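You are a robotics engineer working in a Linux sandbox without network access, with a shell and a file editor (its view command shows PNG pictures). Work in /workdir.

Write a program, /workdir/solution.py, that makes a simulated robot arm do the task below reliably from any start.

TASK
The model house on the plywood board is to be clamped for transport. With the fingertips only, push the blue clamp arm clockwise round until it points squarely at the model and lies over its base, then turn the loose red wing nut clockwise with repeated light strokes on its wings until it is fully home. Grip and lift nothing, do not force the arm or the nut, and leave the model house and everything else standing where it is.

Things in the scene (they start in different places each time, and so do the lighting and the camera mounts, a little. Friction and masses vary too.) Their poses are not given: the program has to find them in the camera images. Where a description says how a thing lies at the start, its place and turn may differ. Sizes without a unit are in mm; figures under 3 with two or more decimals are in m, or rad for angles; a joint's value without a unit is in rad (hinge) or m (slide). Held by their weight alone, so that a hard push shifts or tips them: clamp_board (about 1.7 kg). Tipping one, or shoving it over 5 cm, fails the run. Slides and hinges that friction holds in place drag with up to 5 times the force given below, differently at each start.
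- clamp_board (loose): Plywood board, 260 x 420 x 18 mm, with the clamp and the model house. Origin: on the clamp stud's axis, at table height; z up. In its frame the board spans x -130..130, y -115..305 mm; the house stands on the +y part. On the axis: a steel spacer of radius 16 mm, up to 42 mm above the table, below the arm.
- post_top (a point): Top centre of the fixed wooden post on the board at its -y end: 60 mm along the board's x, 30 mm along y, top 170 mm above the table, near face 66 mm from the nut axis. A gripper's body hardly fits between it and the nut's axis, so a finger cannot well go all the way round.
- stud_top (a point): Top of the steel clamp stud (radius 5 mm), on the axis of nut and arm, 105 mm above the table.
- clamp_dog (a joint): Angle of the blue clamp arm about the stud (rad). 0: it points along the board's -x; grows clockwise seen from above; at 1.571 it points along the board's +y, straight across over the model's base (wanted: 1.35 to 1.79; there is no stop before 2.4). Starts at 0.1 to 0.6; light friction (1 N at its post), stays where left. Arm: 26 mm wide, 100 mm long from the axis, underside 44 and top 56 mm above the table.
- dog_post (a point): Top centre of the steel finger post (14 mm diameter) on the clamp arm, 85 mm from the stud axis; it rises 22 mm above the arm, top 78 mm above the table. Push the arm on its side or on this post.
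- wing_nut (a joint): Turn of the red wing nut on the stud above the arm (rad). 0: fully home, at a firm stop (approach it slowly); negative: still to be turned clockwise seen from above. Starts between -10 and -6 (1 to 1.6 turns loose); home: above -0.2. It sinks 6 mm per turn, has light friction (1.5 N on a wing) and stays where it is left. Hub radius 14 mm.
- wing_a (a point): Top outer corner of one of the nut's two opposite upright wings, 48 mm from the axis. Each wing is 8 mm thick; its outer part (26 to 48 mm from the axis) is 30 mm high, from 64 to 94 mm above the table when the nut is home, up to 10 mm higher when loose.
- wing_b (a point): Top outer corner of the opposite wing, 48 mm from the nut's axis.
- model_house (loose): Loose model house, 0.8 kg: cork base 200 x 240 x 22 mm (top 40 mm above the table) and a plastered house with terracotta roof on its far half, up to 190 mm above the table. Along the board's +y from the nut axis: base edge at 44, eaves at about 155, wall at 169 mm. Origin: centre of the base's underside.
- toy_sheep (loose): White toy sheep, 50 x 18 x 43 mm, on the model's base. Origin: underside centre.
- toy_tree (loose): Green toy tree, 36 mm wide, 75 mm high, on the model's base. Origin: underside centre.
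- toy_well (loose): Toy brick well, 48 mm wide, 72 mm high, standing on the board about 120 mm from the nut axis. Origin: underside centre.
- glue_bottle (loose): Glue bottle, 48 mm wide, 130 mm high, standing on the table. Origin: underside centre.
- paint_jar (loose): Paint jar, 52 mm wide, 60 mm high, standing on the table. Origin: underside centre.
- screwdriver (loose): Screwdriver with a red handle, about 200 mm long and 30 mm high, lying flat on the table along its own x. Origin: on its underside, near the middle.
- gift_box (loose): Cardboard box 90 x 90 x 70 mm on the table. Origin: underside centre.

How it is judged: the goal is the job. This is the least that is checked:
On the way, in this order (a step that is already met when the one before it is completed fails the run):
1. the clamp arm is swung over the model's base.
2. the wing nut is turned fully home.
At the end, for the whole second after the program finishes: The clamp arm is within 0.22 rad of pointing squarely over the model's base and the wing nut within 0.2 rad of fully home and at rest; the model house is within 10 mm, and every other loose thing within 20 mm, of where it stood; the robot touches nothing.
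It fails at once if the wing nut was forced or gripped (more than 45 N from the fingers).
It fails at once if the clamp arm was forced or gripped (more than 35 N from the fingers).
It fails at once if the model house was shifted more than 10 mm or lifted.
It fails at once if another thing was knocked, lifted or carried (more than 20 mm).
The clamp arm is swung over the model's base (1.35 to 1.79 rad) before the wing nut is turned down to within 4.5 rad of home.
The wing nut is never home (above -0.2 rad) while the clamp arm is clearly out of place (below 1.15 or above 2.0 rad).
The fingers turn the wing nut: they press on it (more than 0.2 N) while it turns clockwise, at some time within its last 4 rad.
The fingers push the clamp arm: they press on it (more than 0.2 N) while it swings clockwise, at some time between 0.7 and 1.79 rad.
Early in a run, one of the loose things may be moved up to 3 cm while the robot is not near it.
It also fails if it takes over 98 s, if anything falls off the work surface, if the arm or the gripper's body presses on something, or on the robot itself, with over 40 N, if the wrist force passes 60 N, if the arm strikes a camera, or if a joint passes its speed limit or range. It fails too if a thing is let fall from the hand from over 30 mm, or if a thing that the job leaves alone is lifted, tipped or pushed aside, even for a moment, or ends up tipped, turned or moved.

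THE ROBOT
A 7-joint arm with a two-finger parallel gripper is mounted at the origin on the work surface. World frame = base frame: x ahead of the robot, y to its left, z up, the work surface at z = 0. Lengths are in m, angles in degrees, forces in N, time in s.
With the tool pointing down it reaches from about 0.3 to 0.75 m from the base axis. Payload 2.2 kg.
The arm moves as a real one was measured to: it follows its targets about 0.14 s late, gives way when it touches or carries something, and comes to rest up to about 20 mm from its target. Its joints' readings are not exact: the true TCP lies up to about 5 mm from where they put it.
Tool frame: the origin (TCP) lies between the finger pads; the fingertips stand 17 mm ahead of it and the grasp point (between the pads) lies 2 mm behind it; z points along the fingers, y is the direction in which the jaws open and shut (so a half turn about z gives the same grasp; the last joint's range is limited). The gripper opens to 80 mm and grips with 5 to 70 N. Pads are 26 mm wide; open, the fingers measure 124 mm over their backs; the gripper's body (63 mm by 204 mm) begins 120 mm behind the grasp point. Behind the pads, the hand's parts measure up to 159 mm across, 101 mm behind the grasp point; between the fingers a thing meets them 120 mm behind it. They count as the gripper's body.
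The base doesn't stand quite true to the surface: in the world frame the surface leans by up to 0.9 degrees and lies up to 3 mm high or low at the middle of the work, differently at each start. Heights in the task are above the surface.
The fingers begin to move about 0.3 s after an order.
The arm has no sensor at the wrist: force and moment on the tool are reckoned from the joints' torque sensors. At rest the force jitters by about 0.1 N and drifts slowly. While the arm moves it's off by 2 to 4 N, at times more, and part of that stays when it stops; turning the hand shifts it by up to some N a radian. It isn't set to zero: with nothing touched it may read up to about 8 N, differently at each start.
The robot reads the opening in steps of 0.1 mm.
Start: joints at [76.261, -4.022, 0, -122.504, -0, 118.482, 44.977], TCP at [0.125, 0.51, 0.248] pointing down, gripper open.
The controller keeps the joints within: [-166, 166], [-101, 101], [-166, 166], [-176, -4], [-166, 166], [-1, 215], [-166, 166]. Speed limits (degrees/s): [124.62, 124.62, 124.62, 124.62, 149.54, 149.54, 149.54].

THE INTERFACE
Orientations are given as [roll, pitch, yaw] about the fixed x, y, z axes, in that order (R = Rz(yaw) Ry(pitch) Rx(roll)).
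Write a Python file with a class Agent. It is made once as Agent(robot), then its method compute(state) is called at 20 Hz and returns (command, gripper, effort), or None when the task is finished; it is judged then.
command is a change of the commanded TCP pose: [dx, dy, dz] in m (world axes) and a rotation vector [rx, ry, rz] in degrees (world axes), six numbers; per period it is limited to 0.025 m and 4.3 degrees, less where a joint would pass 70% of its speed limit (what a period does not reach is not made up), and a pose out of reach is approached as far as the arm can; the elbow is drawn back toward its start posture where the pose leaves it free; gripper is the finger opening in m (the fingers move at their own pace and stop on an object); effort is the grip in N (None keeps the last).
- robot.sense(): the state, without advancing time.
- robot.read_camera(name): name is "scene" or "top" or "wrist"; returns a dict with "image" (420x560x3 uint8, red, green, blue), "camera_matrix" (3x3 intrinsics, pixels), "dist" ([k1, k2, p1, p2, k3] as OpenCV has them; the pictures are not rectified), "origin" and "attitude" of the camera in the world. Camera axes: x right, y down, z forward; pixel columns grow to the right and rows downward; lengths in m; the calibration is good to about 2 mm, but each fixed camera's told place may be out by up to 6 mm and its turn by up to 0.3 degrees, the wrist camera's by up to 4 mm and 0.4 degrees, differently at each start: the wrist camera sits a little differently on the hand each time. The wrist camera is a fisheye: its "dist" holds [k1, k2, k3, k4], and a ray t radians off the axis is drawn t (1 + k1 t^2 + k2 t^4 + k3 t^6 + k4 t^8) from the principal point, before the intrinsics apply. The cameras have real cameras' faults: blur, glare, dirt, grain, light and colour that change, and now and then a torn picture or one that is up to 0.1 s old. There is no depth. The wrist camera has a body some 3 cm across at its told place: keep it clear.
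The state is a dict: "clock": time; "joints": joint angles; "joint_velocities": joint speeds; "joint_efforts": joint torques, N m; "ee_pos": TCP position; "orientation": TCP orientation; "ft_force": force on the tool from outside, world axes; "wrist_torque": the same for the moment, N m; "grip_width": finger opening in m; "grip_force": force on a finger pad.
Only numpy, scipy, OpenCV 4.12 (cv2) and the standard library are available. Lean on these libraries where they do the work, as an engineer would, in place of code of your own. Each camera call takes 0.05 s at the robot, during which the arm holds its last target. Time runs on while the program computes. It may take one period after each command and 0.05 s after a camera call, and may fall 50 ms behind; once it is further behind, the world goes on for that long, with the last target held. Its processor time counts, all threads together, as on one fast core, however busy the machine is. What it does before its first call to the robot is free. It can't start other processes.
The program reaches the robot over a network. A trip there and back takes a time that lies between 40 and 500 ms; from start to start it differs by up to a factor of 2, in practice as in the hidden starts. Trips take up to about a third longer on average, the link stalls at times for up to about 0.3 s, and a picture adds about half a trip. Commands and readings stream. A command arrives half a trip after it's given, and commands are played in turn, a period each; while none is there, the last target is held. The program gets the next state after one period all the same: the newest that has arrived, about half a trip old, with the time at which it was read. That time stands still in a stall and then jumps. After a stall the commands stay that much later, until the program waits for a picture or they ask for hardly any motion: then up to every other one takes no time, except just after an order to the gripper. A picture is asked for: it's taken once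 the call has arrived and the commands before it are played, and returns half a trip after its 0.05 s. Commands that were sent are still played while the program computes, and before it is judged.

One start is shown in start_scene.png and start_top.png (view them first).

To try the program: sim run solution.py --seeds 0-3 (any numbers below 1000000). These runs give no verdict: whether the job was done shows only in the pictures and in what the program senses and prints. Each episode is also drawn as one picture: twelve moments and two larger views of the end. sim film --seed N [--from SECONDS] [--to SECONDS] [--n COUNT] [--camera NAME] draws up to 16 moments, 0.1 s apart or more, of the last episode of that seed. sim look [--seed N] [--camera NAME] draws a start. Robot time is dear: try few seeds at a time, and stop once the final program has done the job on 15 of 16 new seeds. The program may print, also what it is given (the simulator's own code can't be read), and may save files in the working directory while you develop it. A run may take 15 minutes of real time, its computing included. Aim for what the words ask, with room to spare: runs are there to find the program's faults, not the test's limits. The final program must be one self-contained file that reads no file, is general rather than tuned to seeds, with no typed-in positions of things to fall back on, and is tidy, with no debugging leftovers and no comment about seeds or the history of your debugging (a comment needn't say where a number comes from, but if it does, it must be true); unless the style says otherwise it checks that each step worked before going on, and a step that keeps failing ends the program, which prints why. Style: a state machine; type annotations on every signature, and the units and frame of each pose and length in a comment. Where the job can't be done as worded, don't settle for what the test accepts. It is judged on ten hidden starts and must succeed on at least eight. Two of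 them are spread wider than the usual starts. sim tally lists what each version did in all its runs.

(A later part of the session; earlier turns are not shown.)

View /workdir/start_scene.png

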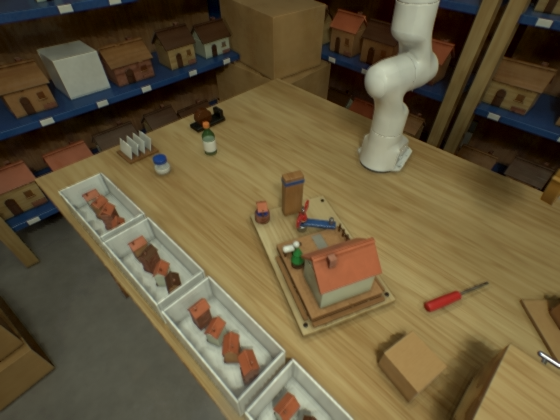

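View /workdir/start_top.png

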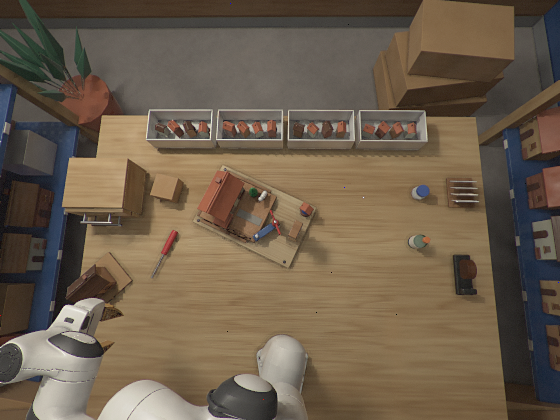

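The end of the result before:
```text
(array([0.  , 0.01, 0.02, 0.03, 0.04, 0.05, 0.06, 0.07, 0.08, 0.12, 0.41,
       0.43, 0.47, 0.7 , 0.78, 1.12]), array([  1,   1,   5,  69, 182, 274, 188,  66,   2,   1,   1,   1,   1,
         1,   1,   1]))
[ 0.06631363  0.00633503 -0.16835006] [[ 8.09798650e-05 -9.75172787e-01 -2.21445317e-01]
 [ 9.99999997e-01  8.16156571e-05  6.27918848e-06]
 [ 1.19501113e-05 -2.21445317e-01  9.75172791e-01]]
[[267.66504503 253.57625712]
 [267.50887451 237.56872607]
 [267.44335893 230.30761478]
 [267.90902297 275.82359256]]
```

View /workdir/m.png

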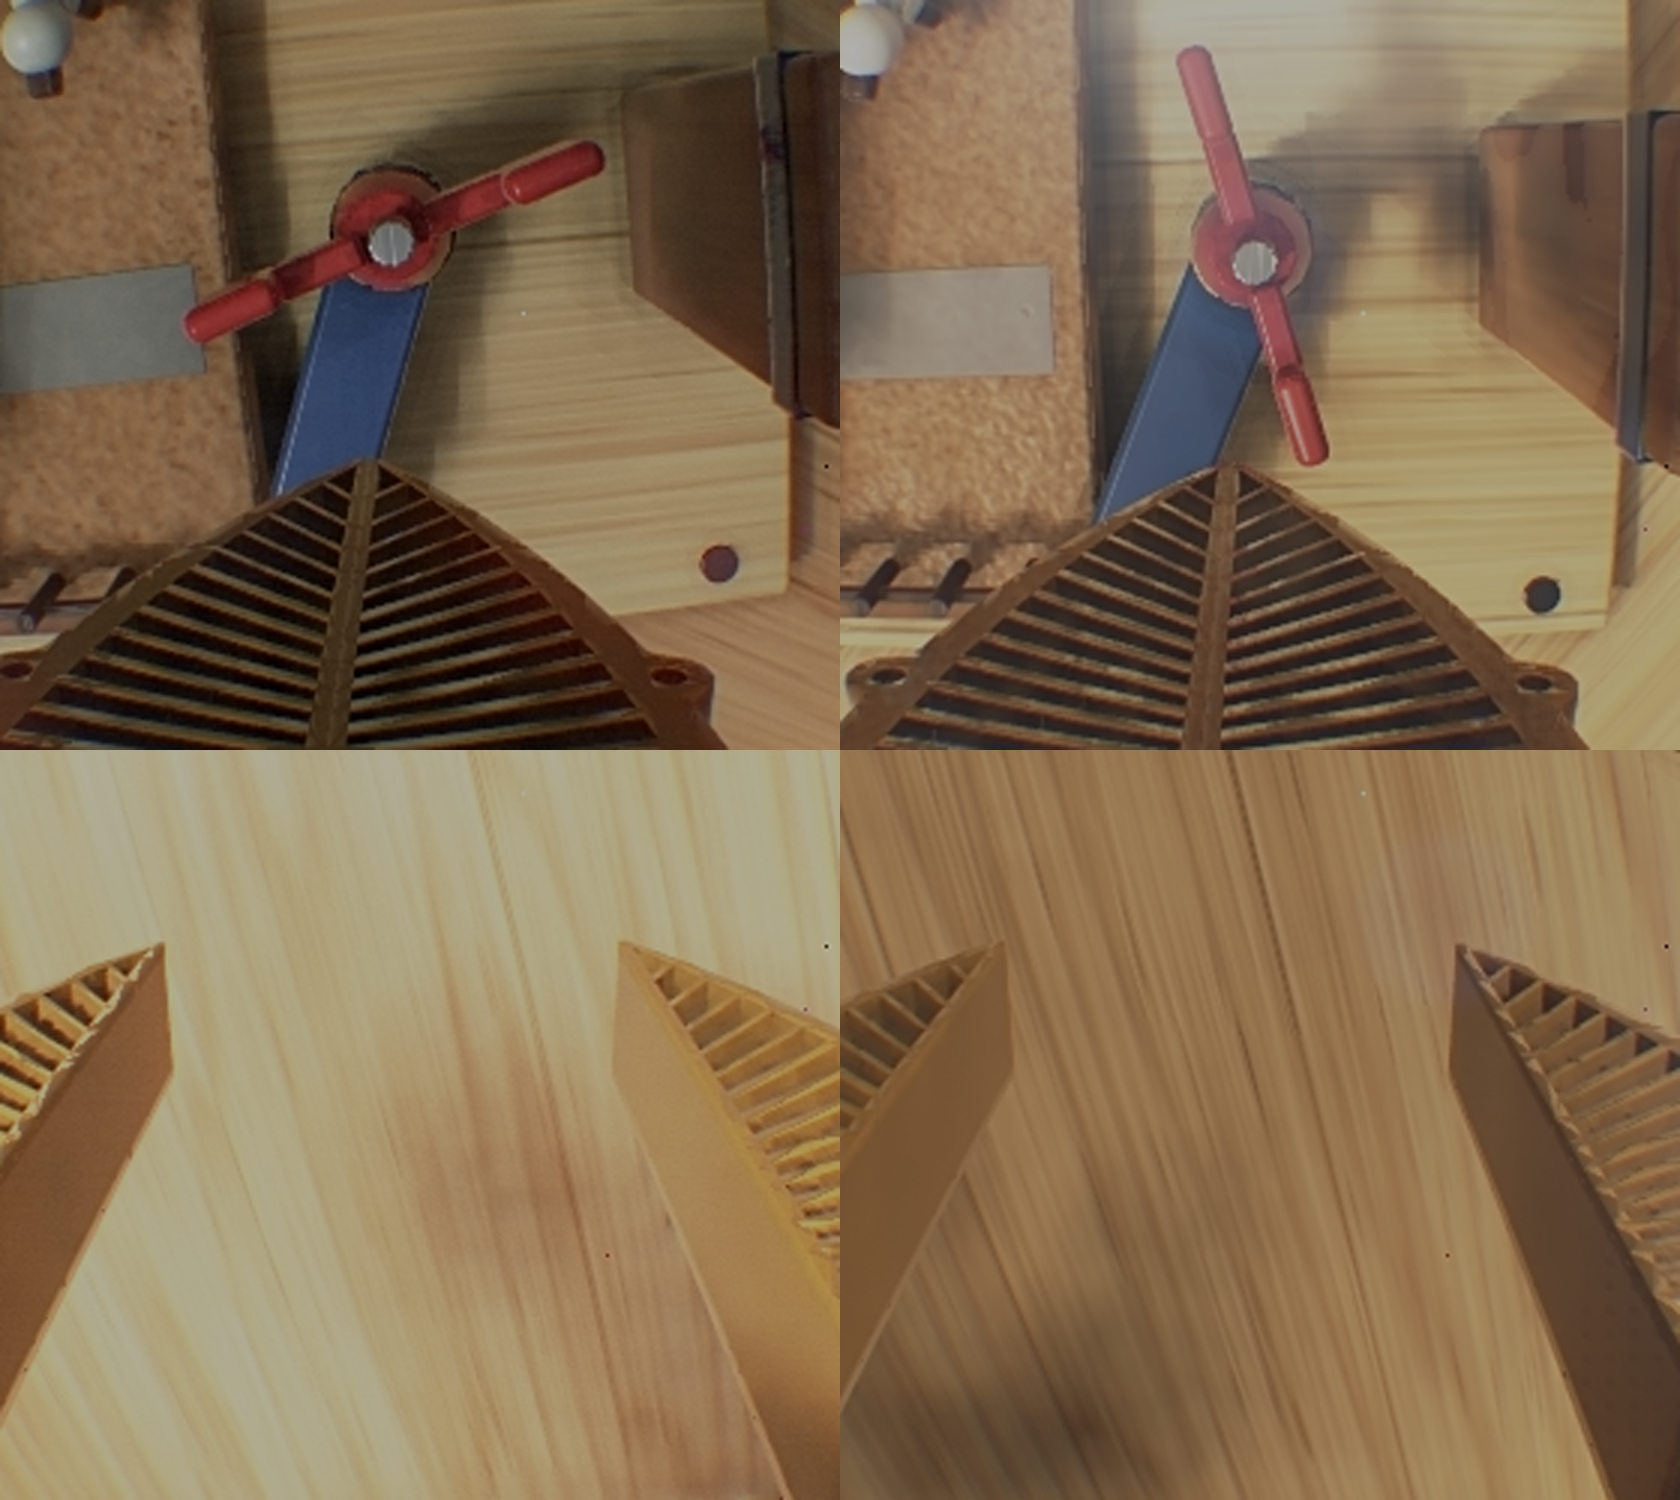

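```bash
cd /workdir; cat > solution.py <<'E'
"""Clamp the model house: swing the blue arm over its base, then stroke the wing nut home.

The shut fingers point down and serve as one pusher. A fixed camera finds the clamp; the wrist
camera measures it before and after every push. The nut is turned in half-turn strokes that pass
on the house side, away from the wooden post, and its stop is found by feel.

Units are m, rad, N and s unless a comment says otherwise. Frames:
  world  the robot's base frame, z up, the table at z = 0.
  board  origin on the stud axis at table height, +y toward the house, z up.
  tool   origin at the TCP, z along the fingers, x toward the wrist camera.
A "bearing" is an angle about the stud, clockwise from the board's -x as seen from above.
"""
from __future__ import annotations

from collections import deque
from collections.abc import Callable, Generator
from dataclasses import dataclass
from enum import Enum, auto
from typing import Any

import cv2
import numpy as np
from scipy.spatial.transform import Rotation

Array = np.ndarray
Reading = dict[str, Any]

# Robot.
PERIOD = 0.05               # s
LAG_TICKS = 7               # periods from giving a command to reading its effect
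TIP_AHEAD = 0.017           # m, fingertips along tool z
FINGER_HALF_WIDTH = 0.013   # m, along tool x
FINGER_TAPER = 0.45         # growth of the shut fingers' half thickness (tool y) per m above the tips
WRIST_TURN_MAX = np.radians(105)  # rad, how far world yaw may trail the TCP's azimuth (joint 7)
TIME_LIMIT = 98.0           # s

# Clamp: radii from the stud axis and heights above the table, m.
STUD_RADIUS, HUB_RADIUS = 0.005, 0.014
WING_RADIUS, WING_HALF_THICKNESS, WING_TOP = 0.048, 0.004, 0.099  # top: midway between loose and home
ARM_LENGTH, ARM_HALF_WIDTH, ARM_TOP = 0.100, 0.013, 0.056
PIN_RADIUS, PIN_DISTANCE, PIN_TOP = 0.007, 0.085, 0.078           # the finger post on the arm
ARM_START, ARM_GOAL, ARM_TOLERANCE = 0.35, np.pi / 2, 0.12        # rad, bearings
NUT_LEAST_TURN, NUT_MOST_TURN = 6.0, 10.0                         # rad, from the start to home
BOARD_EDGES = np.array([    # m, board frame: the two ends of each straight edge seen from above
    [[0.130, -0.050, 0.018], [0.130, 0.120, 0.018]],      # board
    [[-0.130, -0.110, 0.018], [-0.130, 0.040, 0.018]],
    [[-0.125, -0.115, 0.018], [-0.050, -0.115, 0.018]],
    [[-0.050, 0.044, 0.040], [0.095, 0.044, 0.040]],      # model's base
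    [[-0.028, -0.096, 0.170], [0.028, -0.096, 0.170]],    # top of the wooden post
    [[-0.028, -0.066, 0.170], [0.028, -0.066, 0.170]],
    [[0.030, -0.094, 0.170], [0.030, -0.068, 0.170]],
    [[-0.030, -0.094, 0.170], [-0.030, -0.068, 0.170]],
])

# Fingertip paths: heights above the table and radii from the stud axis, m.
TRAVEL_HEIGHT, HOVER_HEIGHT, ARM_PUSH_HEIGHT, NUT_PUSH_HEIGHT = 0.245, 0.124, 0.057, 0.074
SURVEY_RADIUS, ARM_PUSH_RADIUS, NUT_ENTRY_RADIUS, NUT_PUSH_RADIUS = 0.070, 0.081, 0.045, 0.037
ENTRY_GAP = 0.009                           # m, left between the finger and the part on the way down
FIRST_WING, STROKE_END = 0.45, np.pi + 0.2  # rad, bearings that keep the fingers off the wooden post

# Speeds, m/s.
TRAVEL_SPEED, MOVE_SPEED, LOWER_SPEED = 0.22, 0.075, 0.05
PUSH_SPEED, FEEL_SPEED, CREEP_SPEED = 0.032, 0.016, 0.006

# Forces, N.
BUMP_FORCE = 9.0            # change of force that stops a free move
PUSH_FORCE_MAX = 14.0       # no push goes beyond this
STOP_FORCE = 4.0            # rise above the nut's drag that marks its stop

MAX_TRIES = 3


class StepFailed(Exception):
    """A step keeps failing; the message says why."""


# ---------------------------------------------------------------------------------------- geometry

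def wrap(angle: float, period: float = 2 * np.pi) -> float:
    """The angle, rad, brought within half a period of zero."""
    return (angle + period / 2) % period - period / 2


def heading(angle: float) -> Array:
    """Level unit vector, world frame, at an angle (rad) anticlockwise from world x."""
    return np.array([np.cos(angle), np.sin(angle), 0.0])


@dataclass
class Clamp:
    """What is known of the clamp."""
    axis: Array             # m, world: the stud axis at table height
    yaw: float              # rad, the board's x axis, anticlockwise from world x
    arm: float              # rad, bearing of the blue arm
    wing: float = 0.0       # rad, bearing of the wing that is to be pushed next

    def outward(self, bearing: float) -> Array:
        """Unit vector, world frame, from the axis along a bearing."""
        return heading(self.yaw + np.pi - bearing)

    def clockwise(self, bearing: float) -> Array:
        """Unit vector, world frame, along the clockwise tangent at a bearing."""
        return self.outward(bearing + np.pi / 2)

    def point(self, bearing: float, radius: float, height: float) -> Array:
        """Point in m, world frame, at a bearing (rad), radius and height (m)."""
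        return self.axis + radius * self.outward(bearing) + [0.0, 0.0, height]

    def bearing(self, direction: float, near: float, period: float = 2 * np.pi) -> float:
        """Bearing of a world direction (rad), within half a period of the bearing `near`."""
        return near + wrap(self.yaw + np.pi - direction - near, period)


def half_thickness(height: Array | float) -> Array | float:
    """Half thickness in m, along tool y, of the shut fingers at a height (m) above their tips."""
    return FINGER_TAPER * height


def wing_standoff(wing: float) -> float:
    """Distance in m from a wing's mid-plane (bearing, rad) to the centre of a finger touching it."""
    return (WING_HALF_THICKNESS + FINGER_HALF_WIDTH * abs(np.sin(wing))
            + half_thickness(WING_TOP - NUT_PUSH_HEIGHT) * abs(np.cos(wing)))


# ------------------------------------------------------------------------------------------ vision

class Picture:
    """A camera picture that can be sampled at world points."""

    def __init__(self, shot: Reading) -> None:
        self.origin = np.array(shot["origin"], float)  # m, world
        self.axes = Rotation.from_euler("xyz", shot["attitude"], degrees=True).as_matrix()
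        self.matrix = np.array(shot["camera_matrix"], float)
        self.dist = np.array(shot["dist"], float)
        smooth = cv2.GaussianBlur(np.asarray(shot["image"], np.float32), (0, 0), 0.8)
        self.colour = np.log(smooth + 10.0)  # differences of logs hardly depend on the lighting
        self.red = self.colour[..., 0] - self.colour[..., 1]
        self.blue = self.colour[..., 2] - self.colour[..., 0]

    def project(self, points: Array) -> Array:
        """Pixels (..., 2) of points (..., 3) in m, world frame."""
        local = ((points - self.origin) @ self.axes).reshape(-1, 1, 3)
        model = cv2.fisheye if len(self.dist) == 4 else cv2
        pixels = model.projectPoints(local, np.zeros(3), np.zeros(3), self.matrix, self.dist)[0]
        return pixels.reshape(*points.shape[:-1], 2).astype(np.float32)

    def sample(self, channel: Array, points: Array) -> Array:
        """A channel's values at points (..., n, 3) in m, world frame."""
        pixels = self.project(points).reshape(-1, points.shape[-2], 2)
        values = cv2.remap(channel, pixels, None, cv2.INTER_LINEAR, borderMode=cv2.BORDER_REPLICATE)
        return values.reshape(points.shape[:-1] + channel.shape[2:])

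    def hide(self, outline: Array) -> None:
        """Blank the red and blue channels inside an outline (n, 3) in m, world frame."""
        polygon = np.round(self.project(outline)).astype(np.int32)
        for channel in (self.red, self.blue):
            cv2.fillPoly(channel, [polygon], float(np.median(channel[::8, ::8])))


def level_grid(centre: Array, half_x: float, half_y: float, step: float) -> Array:
    """Level grid of points (rows, columns, 3) about a centre; all in m, world frame."""
    x, y = (np.arange(-round(half / step), round(half / step) + 1) * step for half in (half_x, half_y))
    return centre + np.stack(np.broadcast_arrays(x[None, :], y[:, None], 0.0), axis=-1)


def contrast_kernel(inside: Array, outside: Array) -> Array:
    """Filter giving the mean over one mask less the mean over another."""
    return (inside / inside.sum() - outside / outside.sum()).astype(np.float32)


def bar_coordinates(direction: float, reach: float, step: float) -> tuple[Array, Array]:
    """For a square kernel: m along a bar that points in a world direction (rad), and m beside it."""
    grid = level_grid(np.zeros(3), reach, reach, step)
    return grid @ heading(direction), np.abs(grid @ heading(direction + np.pi / 2))


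def nut_kernel(direction: float, step: float) -> Array:
    """Filter for the red wings and hub round the grey stud; direction in rad, step in m."""
    along, beside = bar_coordinates(direction, WING_RADIUS + 0.010, step)
    along, radius = np.abs(along), np.hypot(along, beside)
    nut = ((along < WING_RADIUS) & (beside < WING_HALF_THICKNESS)) | (radius < HUB_RADIUS - 0.003)
    stud = radius < STUD_RADIUS
    around = (beside < 0.012) & (radius > HUB_RADIUS + 0.004) & ~nut
    return 0.8 * contrast_kernel(nut & ~stud, around) + 0.2 * contrast_kernel(nut & ~stud, stud)


def arm_kernel(direction: float, start: float, end: float, step: float) -> Array:
    """Filter for the blue arm between two radii (m); direction in rad, step in m."""
    along, beside = bar_coordinates(direction, ARM_LENGTH + 0.005, step)
    stretch = (along > start) & (along < end)
    arm = beside < ARM_HALF_WIDTH
    return contrast_kernel(stretch & arm, stretch & ~arm & (beside < 2 * ARM_HALF_WIDTH))


def locate_clamp(picture: Picture) -> tuple[Clamp, float]:
    """Rough clamp from a fixed camera, as a blue bar that ends in a red nut, and the match's score."""
    step = 0.004  # m
    grid = level_grid(np.array([0.52, 0.0, ARM_TOP]), 0.34, 0.52, step)  # m, world: the arm's reach
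    blue = picture.sample(picture.blue, grid)
    red = picture.sample(picture.red, grid + [0.0, 0.0, 0.03])
    nut = np.max([cv2.filter2D(red, -1, nut_kernel(direction, step))
                  for direction in np.radians(np.arange(0, 180, 10))], axis=0)
    nut = np.maximum(cv2.GaussianBlur(cv2.dilate(nut, np.ones((3, 3))), (0, 0), 1.0), 0.0)
    directions = np.radians(np.arange(0, 360, 10))
    scores = np.array([np.minimum(cv2.filter2D(blue, -1, arm_kernel(direction, 0.02, 0.06, step)),
                                  cv2.filter2D(blue, -1, arm_kernel(direction, 0.06, 0.10, step)))
                       for direction in directions])
    scores = np.sqrt(np.maximum(scores, 0.0) * nut)
    turn, row, column = np.unravel_index(scores.argmax(), scores.shape)
    yaw = wrap(directions[turn] + ARM_START - np.pi)
    return Clamp(grid[row, column] * [1, 1, 0], yaw, ARM_START), float(scores.max())


def measure_nut(picture: Picture, guess: Array, search: float) -> tuple[Array, float, float]:
    """Stud axis (m, world) within `search` m of a guess, the wings' world direction (rad), score."""
    step = 0.001  # m
    half = search + WING_RADIUS + 0.010
    red = picture.sample(picture.red, level_grid(guess + [0.0, 0.0, WING_TOP], half, half, step))
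    directions = np.radians(np.arange(0, 180, 2))
    scores = np.array([cv2.matchTemplate(red, nut_kernel(direction, step), cv2.TM_CCORR)
                       for direction in directions])
    turn, row, column = np.unravel_index(scores.argmax(), scores.shape)
    axis = level_grid(guess, search, search, step)[row, column]
    return axis, float(directions[turn]), float(scores.max())


def measure_arm(picture: Picture, axis: Array) -> tuple[float, float]:
    """World direction (rad) of the blue arm about the stud axis (m, world), and the match's score."""
    directions = np.radians(np.arange(360))
    along = np.arange(0.025, 0.076, 0.003)
    beside = np.arange(-0.023, 0.024, 0.002)
    flat = np.exp(1j * directions)[:, None, None] * (along[:, None] + 1j * beside)
    points = axis + np.stack(np.broadcast_arrays(flat.real, flat.imag, ARM_TOP), axis=-1)
    blue = picture.sample(picture.blue, points)
    profile = np.maximum(blue, np.median(blue)).mean(axis=1)  # the floor discounts the red wings
    arm = np.abs(beside) < ARM_HALF_WIDTH
    scores = profile @ contrast_kernel(arm, ~arm)
    return float(directions[scores.argmax()]), float(scores.max())


def measure_board(picture: Picture, axis: Array, guess: float) -> tuple[float, float]:
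    """Board yaw (rad, world) near a guess, from straight edges about the axis (m, world), and score."""
    start, span = BOARD_EDGES[:, 0], BOARD_EDGES[:, 1] - BOARD_EDGES[:, 0]
    normal = np.cross(span, [0.0, 0.0, 1.0]) / np.linalg.norm(span, axis=1, keepdims=True)
    line = start[:, None] + np.linspace(0, 1, 14)[:, None] * span[:, None]
    strips = line[:, None] + np.arange(-0.006, 0.0061, 0.001)[:, None, None] * normal[:, None, None]
    yaws = guess + np.arange(-0.5, 0.5, 0.0125)
    points = axis + np.einsum("yij,esnj->yesni", Rotation.from_euler("z", yaws).as_matrix(), strips)
    profiles = picture.sample(picture.colour, points).mean(axis=3)
    steps = np.linalg.norm(profiles[:, :, 2:] - profiles[:, :, :-2], axis=-1).max(axis=2)
    scores = np.sqrt(steps).mean(axis=1)
    return float(yaws[scores.argmax()]), float(scores.max() / np.median(scores))


def finger_outline(heights: Array) -> Array:
    """Left and right edges (2, n, 3) in m, tool frame, of the fingers' face toward the camera."""
    edge = np.stack(np.broadcast_arrays(FINGER_HALF_WIDTH, half_thickness(heights), TIP_AHEAD - heights), -1)
    return np.array([edge * [1, -1, 1], edge])


class WristCamera:
    """Takes wrist pictures and corrects the camera's told place by where it sees the fingertips."""

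    def __init__(self, robot: Any) -> None:
        self.robot = robot
        self.shifts = level_grid(np.zeros(3), 0.006, 0.006, 0.0005).reshape(-1, 3)  # m, tool frame
        self.evidence = np.zeros(len(self.shifts))

    def take(self) -> Picture:
        """A picture with the fingers blanked out; the arm must be at rest."""
        picture = Picture(self.robot.read_camera("wrist"))
        reading = self.robot.sense()
        tcp = np.asarray(reading["ee_pos"])  # m, world
        tool = Rotation.from_euler("xyz", reading["orientation"], degrees=True).as_matrix()
        edges = finger_outline(np.linspace(0.008, 0.044, 12)) - self.shifts[:, None, None]
        outward = np.array([[[0.0, -0.001, 0.0]], [[0.0, 0.001, 0.0]]])  # m, tool frame
        step = (picture.sample(picture.colour, tcp + (edges + outward) @ tool.T)
                - picture.sample(picture.colour, tcp + (edges - outward) @ tool.T))
        self.evidence += np.sqrt(np.linalg.norm(step, axis=-1)).mean(axis=(1, 2))
        picture.origin += tool @ self.shifts[self.evidence.argmax()]
        left, right = finger_outline(np.linspace(-0.002, 0.12, 8)) + 2 * outward
        picture.hide(tcp + np.vstack([left[::-1], right]) @ tool.T)
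        return picture


# ------------------------------------------------------------------------------------------ motion

class Hand:
    """Keeps the fingertips on a reference path in spite of the arm's friction, sag and give."""

    FRICTION_LEAD = 0.004   # m, command ahead of a moving reference
    TRIM_GAIN = 1.6         # 1/s
    TRIM_SLACK = 0.001      # m, error that is left alone
    TRIM_MAX = 0.025        # m

    def __init__(self, reading: Reading) -> None:
        self.clock = -1.0                           # s, when the newest reading was taken
        self.stale = 0                              # periods since a new reading came
        self.forces: deque[Array] = deque(maxlen=3)
        self.read(reading)
        self.target = self.tip.copy()               # m, world: reference for the fingertips
        self.yaw = float(np.radians(reading["orientation"][2]))  # rad, world: reference for tool x
        self.sent, self.sent_yaw = self.target.copy(), self.yaw  # the pose commanded so far
        self.lead = np.zeros(3)                     # m, world: feed-forward added to the reference
        self.trim = np.zeros(3)                     # m, world: integral of the tracking error
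        self.past = deque([self.target] * LAG_TICKS, maxlen=LAG_TICKS)

    def read(self, reading: Reading) -> None:
        """Take in the robot's newest state."""
        self.stale = self.stale + 1 if reading["clock"] == self.clock else 0
        self.clock = reading["clock"]
        self.tip = np.asarray(reading["ee_pos"]) - [0.0, 0.0, TIP_AHEAD]  # m, world
        self.forces.append(np.asarray(reading["ft_force"]))
        self.force = np.mean(self.forces, axis=0)                         # N, world

    def aim(self, target: Array, yaw: float, lead: Array | None = None) -> None:
        """Advance the reference (m and rad, world) by one period; `lead` in m replaces the default."""
        motion = target - self.target
        if lead is not None:
            self.lead = lead
        elif np.linalg.norm(motion) > 1e-4:
            self.lead = self.lead + 0.4 * (self.FRICTION_LEAD * motion / np.linalg.norm(motion) - self.lead)
        error = self.past[0] - self.tip
        travel = self.past[2] - self.past[0]
        if np.linalg.norm(travel) > 2e-4:  # the error along the path is mostly delay
            error -= travel * (error @ travel) / (travel @ travel)
        if not self.stale:
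            error = np.clip(error - np.clip(error, -self.TRIM_SLACK, self.TRIM_SLACK), -0.008, 0.008)
            self.trim = np.clip(self.trim + self.TRIM_GAIN * PERIOD * error, -self.TRIM_MAX, self.TRIM_MAX)
        self.target, self.yaw = target, yaw
        self.past.append(target)

    def command(self) -> Array:
        """Change of the commanded pose since the last call: m and degrees, world axes."""
        wanted = self.target + self.lead + self.trim
        change = np.r_[wanted - self.sent, 0.0, 0.0, np.degrees(self.yaw - self.sent_yaw)]
        self.sent, self.sent_yaw = wanted, self.yaw
        return change

    def move(self, goal: Array, yaw: float, speed: float, guard: bool = False) -> Generator[None, None, bool]:
        """Go straight to a goal (m and rad, world) at a mean speed (m/s); False if a guarded move bumps."""
        start, start_yaw, free = self.target, self.yaw, self.force
        duration = max(np.linalg.norm(goal - start) / speed, abs(yaw - start_yaw) / 0.8, 0.3)
        for share in np.linspace(0, 1, round(duration / PERIOD) + 1)[1:]:
            if guard and np.linalg.norm(self.force - free) > BUMP_FORCE:
                return False
            share = share * share * (3 - 2 * share)
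            self.aim(start + share * (goal - start), start_yaw + share * (yaw - start_yaw))
            yield
        return True

    def settle(self, tolerance: float, patience: float = 1.5) -> Generator[None, None, bool]:
        """Hold until the tips are within `tolerance` m of the reference; False after `patience` s."""
        for tick in range(round(patience / PERIOD)):
            if tick >= 4 and np.linalg.norm(self.tip - self.target) < tolerance:
                return True
            self.aim(self.target, self.yaw)
            yield
        return False


@dataclass
class Push:
    """Outcome of a push round the stud."""
    bearing: float          # rad, where the fingertips ended
    blocked: bool           # it ended at the force limit
    drags: list[float]      # N, resistance felt while the part moved


# ----------------------------------------------------------------------------------- state machine

class State(Enum):
    FIND_CLAMP = auto()
    SURVEY = auto()
    SWING_ARM = auto()
    CHECK_ARM = auto()
    STROKE_NUT = auto()
    CHECK_NUT = auto()
    WITHDRAW = auto()
    DONE = auto()


Step = Generator[None, None, State]  # yields once a period and returns the next state


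class Agent:
    """Runs one state at a time; each state steers the hand and names its successor."""

    def __init__(self, robot: Any) -> None:
        self.robot = robot
        self.camera = WristCamera(robot)
        self.hand = Hand(robot.sense())
        self.clamp: Clamp
        self.stroke: Push                   # the latest stroke on the nut
        self.turned = 0.0                   # rad, the nut's turn so far
        self.drags: list[float] = []        # N, the nut's resistance while surely loose
        self.failures = dict.fromkeys(State, 0)
        self.state = State.FIND_CLAMP
        self.machine = self.run()

    def compute(self, state: Reading) -> tuple[Array, float, float] | None:
        """One control period: pose change (m and degrees, world), finger opening (m), grip (N)."""
        self.hand.read(state)
        try:
            next(self.machine)
        except StopIteration:
            return None
        return self.hand.command(), 0.0, 20.0

    def run(self) -> Generator[None, None, None]:
        """Step through the states; a failure is printed and the hand withdrawn."""
        steps: dict[State, Callable[[], Step]] = {
            State.FIND_CLAMP: self.find_clamp, State.SURVEY: self.survey,
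            State.SWING_ARM: self.swing_arm, State.CHECK_ARM: self.check_arm,
            State.STROKE_NUT: self.stroke_nut, State.CHECK_NUT: self.check_nut,
            State.WITHDRAW: self.withdraw}
        while self.state is not State.DONE:
            try:
                self.state = yield from steps[self.state]()
            except StepFailed as reason:
                print(f"Gave up in {self.state.name}: {reason}.")
                self.state = State.WITHDRAW

    def note_failure(self, reason: str) -> None:
        """Count a failure of the present state; too many end the program."""
        self.failures[self.state] += 1
        if self.failures[self.state] >= MAX_TRIES:
            raise StepFailed(reason)
        print(f"{self.state.name}: {reason}; trying again.")

    # States.

    def find_clamp(self) -> Step:
        """Find the clamp roughly with the top camera, or failing that with the scene camera."""
        name = "scene" if self.failures[self.state] == MAX_TRIES - 1 else "top"
        self.clamp, score = locate_clamp(Picture(self.robot.read_camera(name)))
        yield
        if score < 0.10:
            self.note_failure("no blue arm with a red nut is in sight")
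            return State.FIND_CLAMP
        return State.SURVEY

    def survey(self) -> Step:
        """Measure the board's heading and the arm from above everything on the table."""
        clamp = self.clamp
        yield from self.hand.move(clamp.point(0.0, SURVEY_RADIUS, TRAVEL_HEIGHT), clamp.yaw, TRAVEL_SPEED)
        yield from self.hand.settle(0.015)
        picture = self.camera.take()
        axis, _, nut_score = measure_nut(picture, clamp.axis, 0.05)
        arm, arm_score = measure_arm(picture, axis)
        yaw, board_score = measure_board(picture, axis, wrap(arm + ARM_START - np.pi))
        if nut_score < 0.12 or arm_score < 0.12 or board_score < 1.15:
            self.note_failure("the wrist camera cannot make out the clamp")
            return State.FIND_CLAMP
        clamp.axis, clamp.yaw = axis, yaw
        clamp.arm = clamp.bearing(arm, ARM_START)
        return State.SWING_ARM

    def swing_arm(self) -> Step:
        """Lower the tips behind the arm and push its finger post round, the hand turning with it."""
        clamp = self.clamp
        standoff = PIN_RADIUS + half_thickness(PIN_TOP - ARM_PUSH_HEIGHT)    # m, finger to post centre
        trail = standoff / PIN_DISTANCE                                      # rad, finger behind the arm
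        least_yaw = np.arctan2(clamp.axis[1], clamp.axis[0]) - WRIST_TURN_MAX

        def yaw_at(bearing: float) -> float:
            return max(clamp.yaw - bearing - trail, least_yaw)

        entry = clamp.arm - trail - (ENTRY_GAP + 0.003) / ARM_PUSH_RADIUS
        above = clamp.point(entry, ARM_PUSH_RADIUS, HOVER_HEIGHT)
        yield from self.hand.move(above, yaw_at(entry), 1.3 * MOVE_SPEED)
        yield from self.inspect()
        if (yield from self.lower(entry, ARM_PUSH_RADIUS, ARM_PUSH_HEIGHT)):
            yield from self.push(entry, ARM_GOAL - trail, ARM_PUSH_RADIUS, PUSH_FORCE_MAX, yaw_at,
                                 lambda bearing: PUSH_SPEED)
        yield from self.lift()
        return State.CHECK_ARM

    def check_arm(self) -> Step:
        """See that the arm points at the model."""
        yield from self.hand.move(self.clamp.point(0.0, NUT_ENTRY_RADIUS, HOVER_HEIGHT), self.clamp.yaw, MOVE_SPEED)
        yield from self.inspect()
        print(f"Arm at {self.clamp.arm:.2f} rad.")
        if self.clamp.arm > ARM_GOAL + 1.5 * ARM_TOLERANCE:
            raise StepFailed("the arm has gone past the model")
        if self.clamp.arm < ARM_GOAL - ARM_TOLERANCE:
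            self.note_failure("the arm is short of the model")
            return State.SWING_ARM
        return State.STROKE_NUT

    def stroke_nut(self) -> Step:
        """Lower the tips behind a wing and push it round, slowly wherever the stop may come."""
        clamp, wing = self.clamp, self.clamp.wing
        entry = wing - np.arcsin((wing_standoff(wing) + ENTRY_GAP) / NUT_ENTRY_RADIUS)
        contact = wing - np.arcsin(wing_standoff(wing) / NUT_PUSH_RADIUS)
        loose_until = contact + NUT_LEAST_TURN - 0.4 - self.turned  # rad, bearing of the finger
        limit = PUSH_FORCE_MAX
        if self.drags and loose_until < STROKE_END:
            limit = min(limit, float(np.percentile(self.drags, 80)) + STOP_FORCE)

        def speed_at(bearing: float) -> float:
            return PUSH_SPEED if bearing < loose_until else FEEL_SPEED

        yield from self.hand.move(clamp.point(entry, NUT_ENTRY_RADIUS, HOVER_HEIGHT), clamp.yaw, MOVE_SPEED)
        self.stroke = Push(contact, False, [])
        if (yield from self.lower(entry, NUT_ENTRY_RADIUS, NUT_PUSH_HEIGHT)):
            self.stroke = yield from self.push(entry, STROKE_END, NUT_PUSH_RADIUS, limit,
                                               lambda bearing: clamp.yaw, speed_at)
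        yield from self.lift()
        return State.CHECK_NUT

    def check_nut(self) -> Step:
        """See how far the nut turned. It is home when a stroke meets the stop and turns it no more."""
        clamp, before = self.clamp, self.clamp.wing
        yield from self.hand.move(clamp.point(0.0, NUT_ENTRY_RADIUS, HOVER_HEIGHT), clamp.yaw, MOVE_SPEED)
        yield from self.inspect()
        expected = max(before, self.stroke.bearing + 0.55)  # rad, a pushed wing runs ahead of the finger
        gained = expected + wrap(clamp.wing - expected, np.pi) - before
        self.turned += gained
        print(f"Nut turned {gained:.2f} rad, {self.turned:.2f} in all{', stop felt' * self.stroke.blocked}.")
        if abs(clamp.arm - ARM_GOAL) > 0.2:
            raise StepFailed("the arm has left its place")
        if self.turned > NUT_MOST_TURN + 1.0:
            raise StepFailed("the nut has no stop")
        if not self.stroke.blocked and self.turned < NUT_LEAST_TURN + 1.5:
            self.drags += self.stroke.drags
        if gained < 0.1:
            if self.stroke.blocked and self.turned > NUT_LEAST_TURN - 0.3:
                print("The nut is home.")
                return State.WITHDRAW
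            self.note_failure("the stroke did not turn the nut")
        if self.hand.clock > TIME_LIMIT - 12.0:
            raise StepFailed("no time is left for another stroke")
        return State.STROKE_NUT

    def withdraw(self) -> Step:
        """Raise the hand clear of the clamp."""
        goal = np.r_[self.hand.target[:2], max(self.hand.target[2], HOVER_HEIGHT + 0.04)]
        yield from self.hand.move(goal, self.hand.yaw, MOVE_SPEED)
        yield from self.hand.settle(0.015)
        return State.DONE

    # Actions shared by the states.

    def inspect(self) -> Generator[None, None, None]:
        """Measure the stud axis, the arm and the wings from the hover height."""
        clamp = self.clamp
        for _ in range(MAX_TRIES):
            yield from self.hand.settle(0.008, patience=0.6)
            picture = self.camera.take()
            axis, wing, nut_score = measure_nut(picture, clamp.axis, 0.015)
            arm, arm_score = measure_arm(picture, axis)
            if nut_score > 0.12 and arm_score > 0.12:
                clamp.axis = axis
                clamp.arm = clamp.bearing(arm, ARM_GOAL)
                clamp.wing = clamp.bearing(wing, FIRST_WING + np.pi / 2, np.pi)
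                return
        raise StepFailed("the wrist camera has lost sight of the clamp")

    def lower(self, bearing: float, radius: float, height: float) -> Generator[None, None, bool]:
        """Lower the tips to a bearing (rad), radius and height (m); False if they land on something."""
        hand = self.hand
        clear = yield from hand.move(self.clamp.point(bearing, radius, height), hand.yaw, LOWER_SPEED, guard=True)
        if clear:
            yield from hand.settle(0.005, patience=0.8)
        return clear and abs(hand.tip[2] - height) < 0.010

    def lift(self) -> Generator[None, None, None]:
        """Take the load off the tips and raise them to the hover height."""
        hand = self.hand
        hand.lead = np.zeros(3)
        yield from hand.move(np.r_[hand.target[:2], HOVER_HEIGHT], hand.yaw, MOVE_SPEED)

    def push(self, start: float, end: float, radius: float, limit: float, yaw_at: Callable[[float], float],
             speed_at: Callable[[float], float]) -> Generator[None, None, Push]:
        """Push clockwise between two bearings (rad) at a radius (m), with at most `limit` N.

        The arm gives way under load, so the command is driven along the path and the reference
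        trails it by the give that is measured. Yaw (rad, world) and speed (m/s) follow the bearing.
        """
        hand, clamp = self.hand, self.clamp
        free, height = hand.force, hand.target[2]
        start_radius = np.linalg.norm((hand.target - clamp.axis)[:2])
        drive = deque([start] * LAG_TICKS, maxlen=LAG_TICKS)    # rad, bearings commanded
        give = 0.0                                              # rad, of the finger behind its command
        bearing = reached = start
        loads: list[float] = []
        while bearing < end:
            offset = hand.tip - clamp.axis
            reached = clamp.bearing(np.arctan2(offset[1], offset[0]), reached)
            load = float((free - hand.force) @ clamp.clockwise(reached))
            if load > limit or give * radius > 0.045:
                back = clamp.point(reached - 0.004 / radius, radius, height)
                hand.aim(back, hand.yaw, np.zeros(3))
                return Push(reached, True, [])
            if not hand.stale:
                loads.append(load)
                give += 0.2 * (drive[0] - reached - give)
            speed = CREEP_SPEED if load > limit - STOP_FORCE / 2 else speed_at(bearing)
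            speed = min(speed, CREEP_SPEED + 3.0 * (end - bearing) * radius)
            drive.append(drive[-1] + (speed * PERIOD / radius if hand.stale < 2 else 0.0))
            bearing = drive[-1] - give
            path_radius = np.interp(bearing - start, [0.0, 0.35], [start_radius, radius])
            hand.aim(clamp.point(bearing, path_radius, height), yaw_at(bearing),
                     give * radius * clamp.clockwise(bearing))
            yield
        return Push(end, False, loads[len(loads) // 4:])
E
cat > dev/vtest.py <<'E'
import sys,time,pickle,glob;sys.path.insert(0,'.')
from solution import *
class R:
    def read_camera(s,n): return s.c
    def sense(s): return s.s
tiles=[]
for f in sorted(glob.glob('data/dump*')):
    for n,c in pickle.load(open(f,'rb')):
        if n!='wrist': t=time.process_time();print(f,n,locate_clamp(Picture(c)),time.process_time()-t)
for f in ['data/ex0.pkl','data/ex1.pkl']:
    log,pics=pickle.load(open(f,'rb'));cl,_=locate_clamp(Picture(pics[0][2]));r=R();w=WristCamera(r)
    for tag,n,c,s in pics:
        if n!='wrist' or tag.startswith('arc'): continue
        r.c,r.s=c,s;t=time.process_time();p=w.take();t1=time.process_time()
        ax,wg,ns=measure_nut(p,cl.axis,.05);t2=time.process_time();a,asx=measure_arm(p,ax);t3=time.process_time();y,bs=measure_board(p,ax,wrap(a+.35-np.pi));t4=time.process_time()
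        print(tag,w.shifts[w.evidence.argmax()],ax,np.round([wg,ns,a,asx,y,bs],3),np.round(np.diff([t,t1,t2,t3,t4]),3))
        im=c['image'].copy();Rz=Rotation.from_euler('z',y).as_matrix()
        def ln(P,col): cv2.polylines(im,[(p.project(P)*16).astype('i4')],False,col,1,cv2.LINE_AA,4)
        for e in BOARD_EDGES: ln(ax+np.linspace(e[0],e[1],10)@Rz.T,(0,255,0))
        ln(ax+[0,0,.099]+np.array([-.048,.048])[:,None]*heading(wg),(255,255,0));ln(ax+[0,0,.056]+np.array([0,.1])[:,None]*heading(a),(0,255,255))
        ln(np.array([ax+[0,0,.06]+.094*heading(t) for t in np.linspace(0,6.3,60)]),(255,0,255))
        T=Rotation.from_euler('xyz',s['orientation'],degrees=True).as_matrix()
        for e in finger_outline(np.linspace(0,.1,10)): ln(s['ee_pos']+e@T.T,(255,255,255))
        if tag in('go','mid'):tiles.append(cv2.resize(im,None,fx=1.6,fy=1.6,interpolation=cv2.INTER_CUBIC))
cv2.imwrite('m.png',np.vstack([np.hstack(tiles[:2]),np.hstack(tiles[2:])])[...,::-1])
E
python3 dev/vtest.py
```

View /workdir/m.png

```text
data/dump0.pkl top (Clamp(axis=array([ 0.524, -0.032,  0.   ]), yaw=np.float64(0.699065850398866), arm=0.35, wing=0.0), 0.3042966425418854) 0.8324776439999999
data/dump0.pkl scene (Clamp(axis=array([ 0.524, -0.044,  0.   ]), yaw=np.float64(0.5245329251994333), arm=0.35, wing=0.0), 0.369019091129303) 0.7313360489999998
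data/dump0.pkl top (Clamp(axis=array([ 0.524, -0.032,  0.   ]), yaw=np.float64(0.699065850398866), arm=0.35, wing=0.0), 0.30346477031707764) 0.7292297710000004
data/dump1.pkl top (Clamp(axis=array([ 0.444, -0.184,  0.   ]), yaw=np.float64(-0.8717304763960305), arm=0.35, wing=0.0), 0.38232120871543884) 0.8006261390000002
data/dump1.pkl scene (Clamp(axis=array([ 0.444, -0.172,  0.   ]), yaw=np.float64(-0.8717304763960305), arm=0.35, wing=0.0), 0.369303435087204) 0.8253865009999997
data/dump1.pkl top (Clamp(axis=array([ 0.444, -0.184,  0.   ]), yaw=np.float64(-0.8717304763960305), arm=0.35, wing=0.0), 0.3882104158401489) 0.7658869089999998
data/dump2.pkl top (Clamp(axis=array([0.528, 0.124, 0.   ]), yaw=np.float64(0.5245329251994333), arm=0.35, wing=0.0), 0.4391323924064636) 0.8020056579999997
data/dump2.pkl scene (Clamp(axis=array([0.532, 0.12 , 0.   ]), yaw=np.float64(0.5245329251994333), arm=0.35, wing=0.0), 0.2976413667201996) 0.7390420889999998
data/dump2.pkl top (Clamp(axis=array([0.528, 0.124, 0.   ]), yaw=np.float64(0.5245329251994333), arm=0.35, wing=0.0), 0.4366796612739563) 0.8031397400000007
go [ 0.    -0.001  0.   ] [ 0.431 -0.183  0.   ] [ 2.513  0.464  1.868  0.705 -0.887  2.273] [0.039 0.518 0.128 0.058]
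mid [ 0.    -0.001  0.   ] [ 0.431 -0.182  0.   ] [ 2.513  0.481  1.85   0.687 -0.892  2.338] [0.027 0.536 0.151 0.076]
low [ 0.0025 -0.005   0.    ] [ 0.437 -0.182  0.   ] [ 2.513  0.319  1.868  0.509 -0.887  2.086] [0.031 0.517 0.114 0.078]
ramp2 [ 0.0025 -0.005   0.    ] [ 0.437 -0.182  0.   ] [ 2.513  0.318  1.868  0.502 -0.887  2.148] [0.026 0.527 0.058 0.068]
go [ 0.0025 -0.003   0.    ] [0.529 0.121 0.   ] [2.443 0.655 3.351 0.924 0.534 2.349] [0.023 0.511 0.119 0.065]
mid [ 0.003 -0.004  0.   ] [0.53  0.122 0.   ] [2.443 0.663 3.334 0.957 0.554 2.446] [0.026 0.498 0.061 0.071]
low [ 0.003 -0.004  0.   ] [0.53  0.122 0.   ] [2.409 0.655 3.316 0.809 0.55  2.34 ] [0.029 0.516 0.068 0.074]
ramp2 [ 0.003 -0.004  0.   ] [0.53  0.122 0.   ] [2.409 0.651 3.316 0.771 0.537 2.287] [0.022 0.492 0.08  0.068]
```

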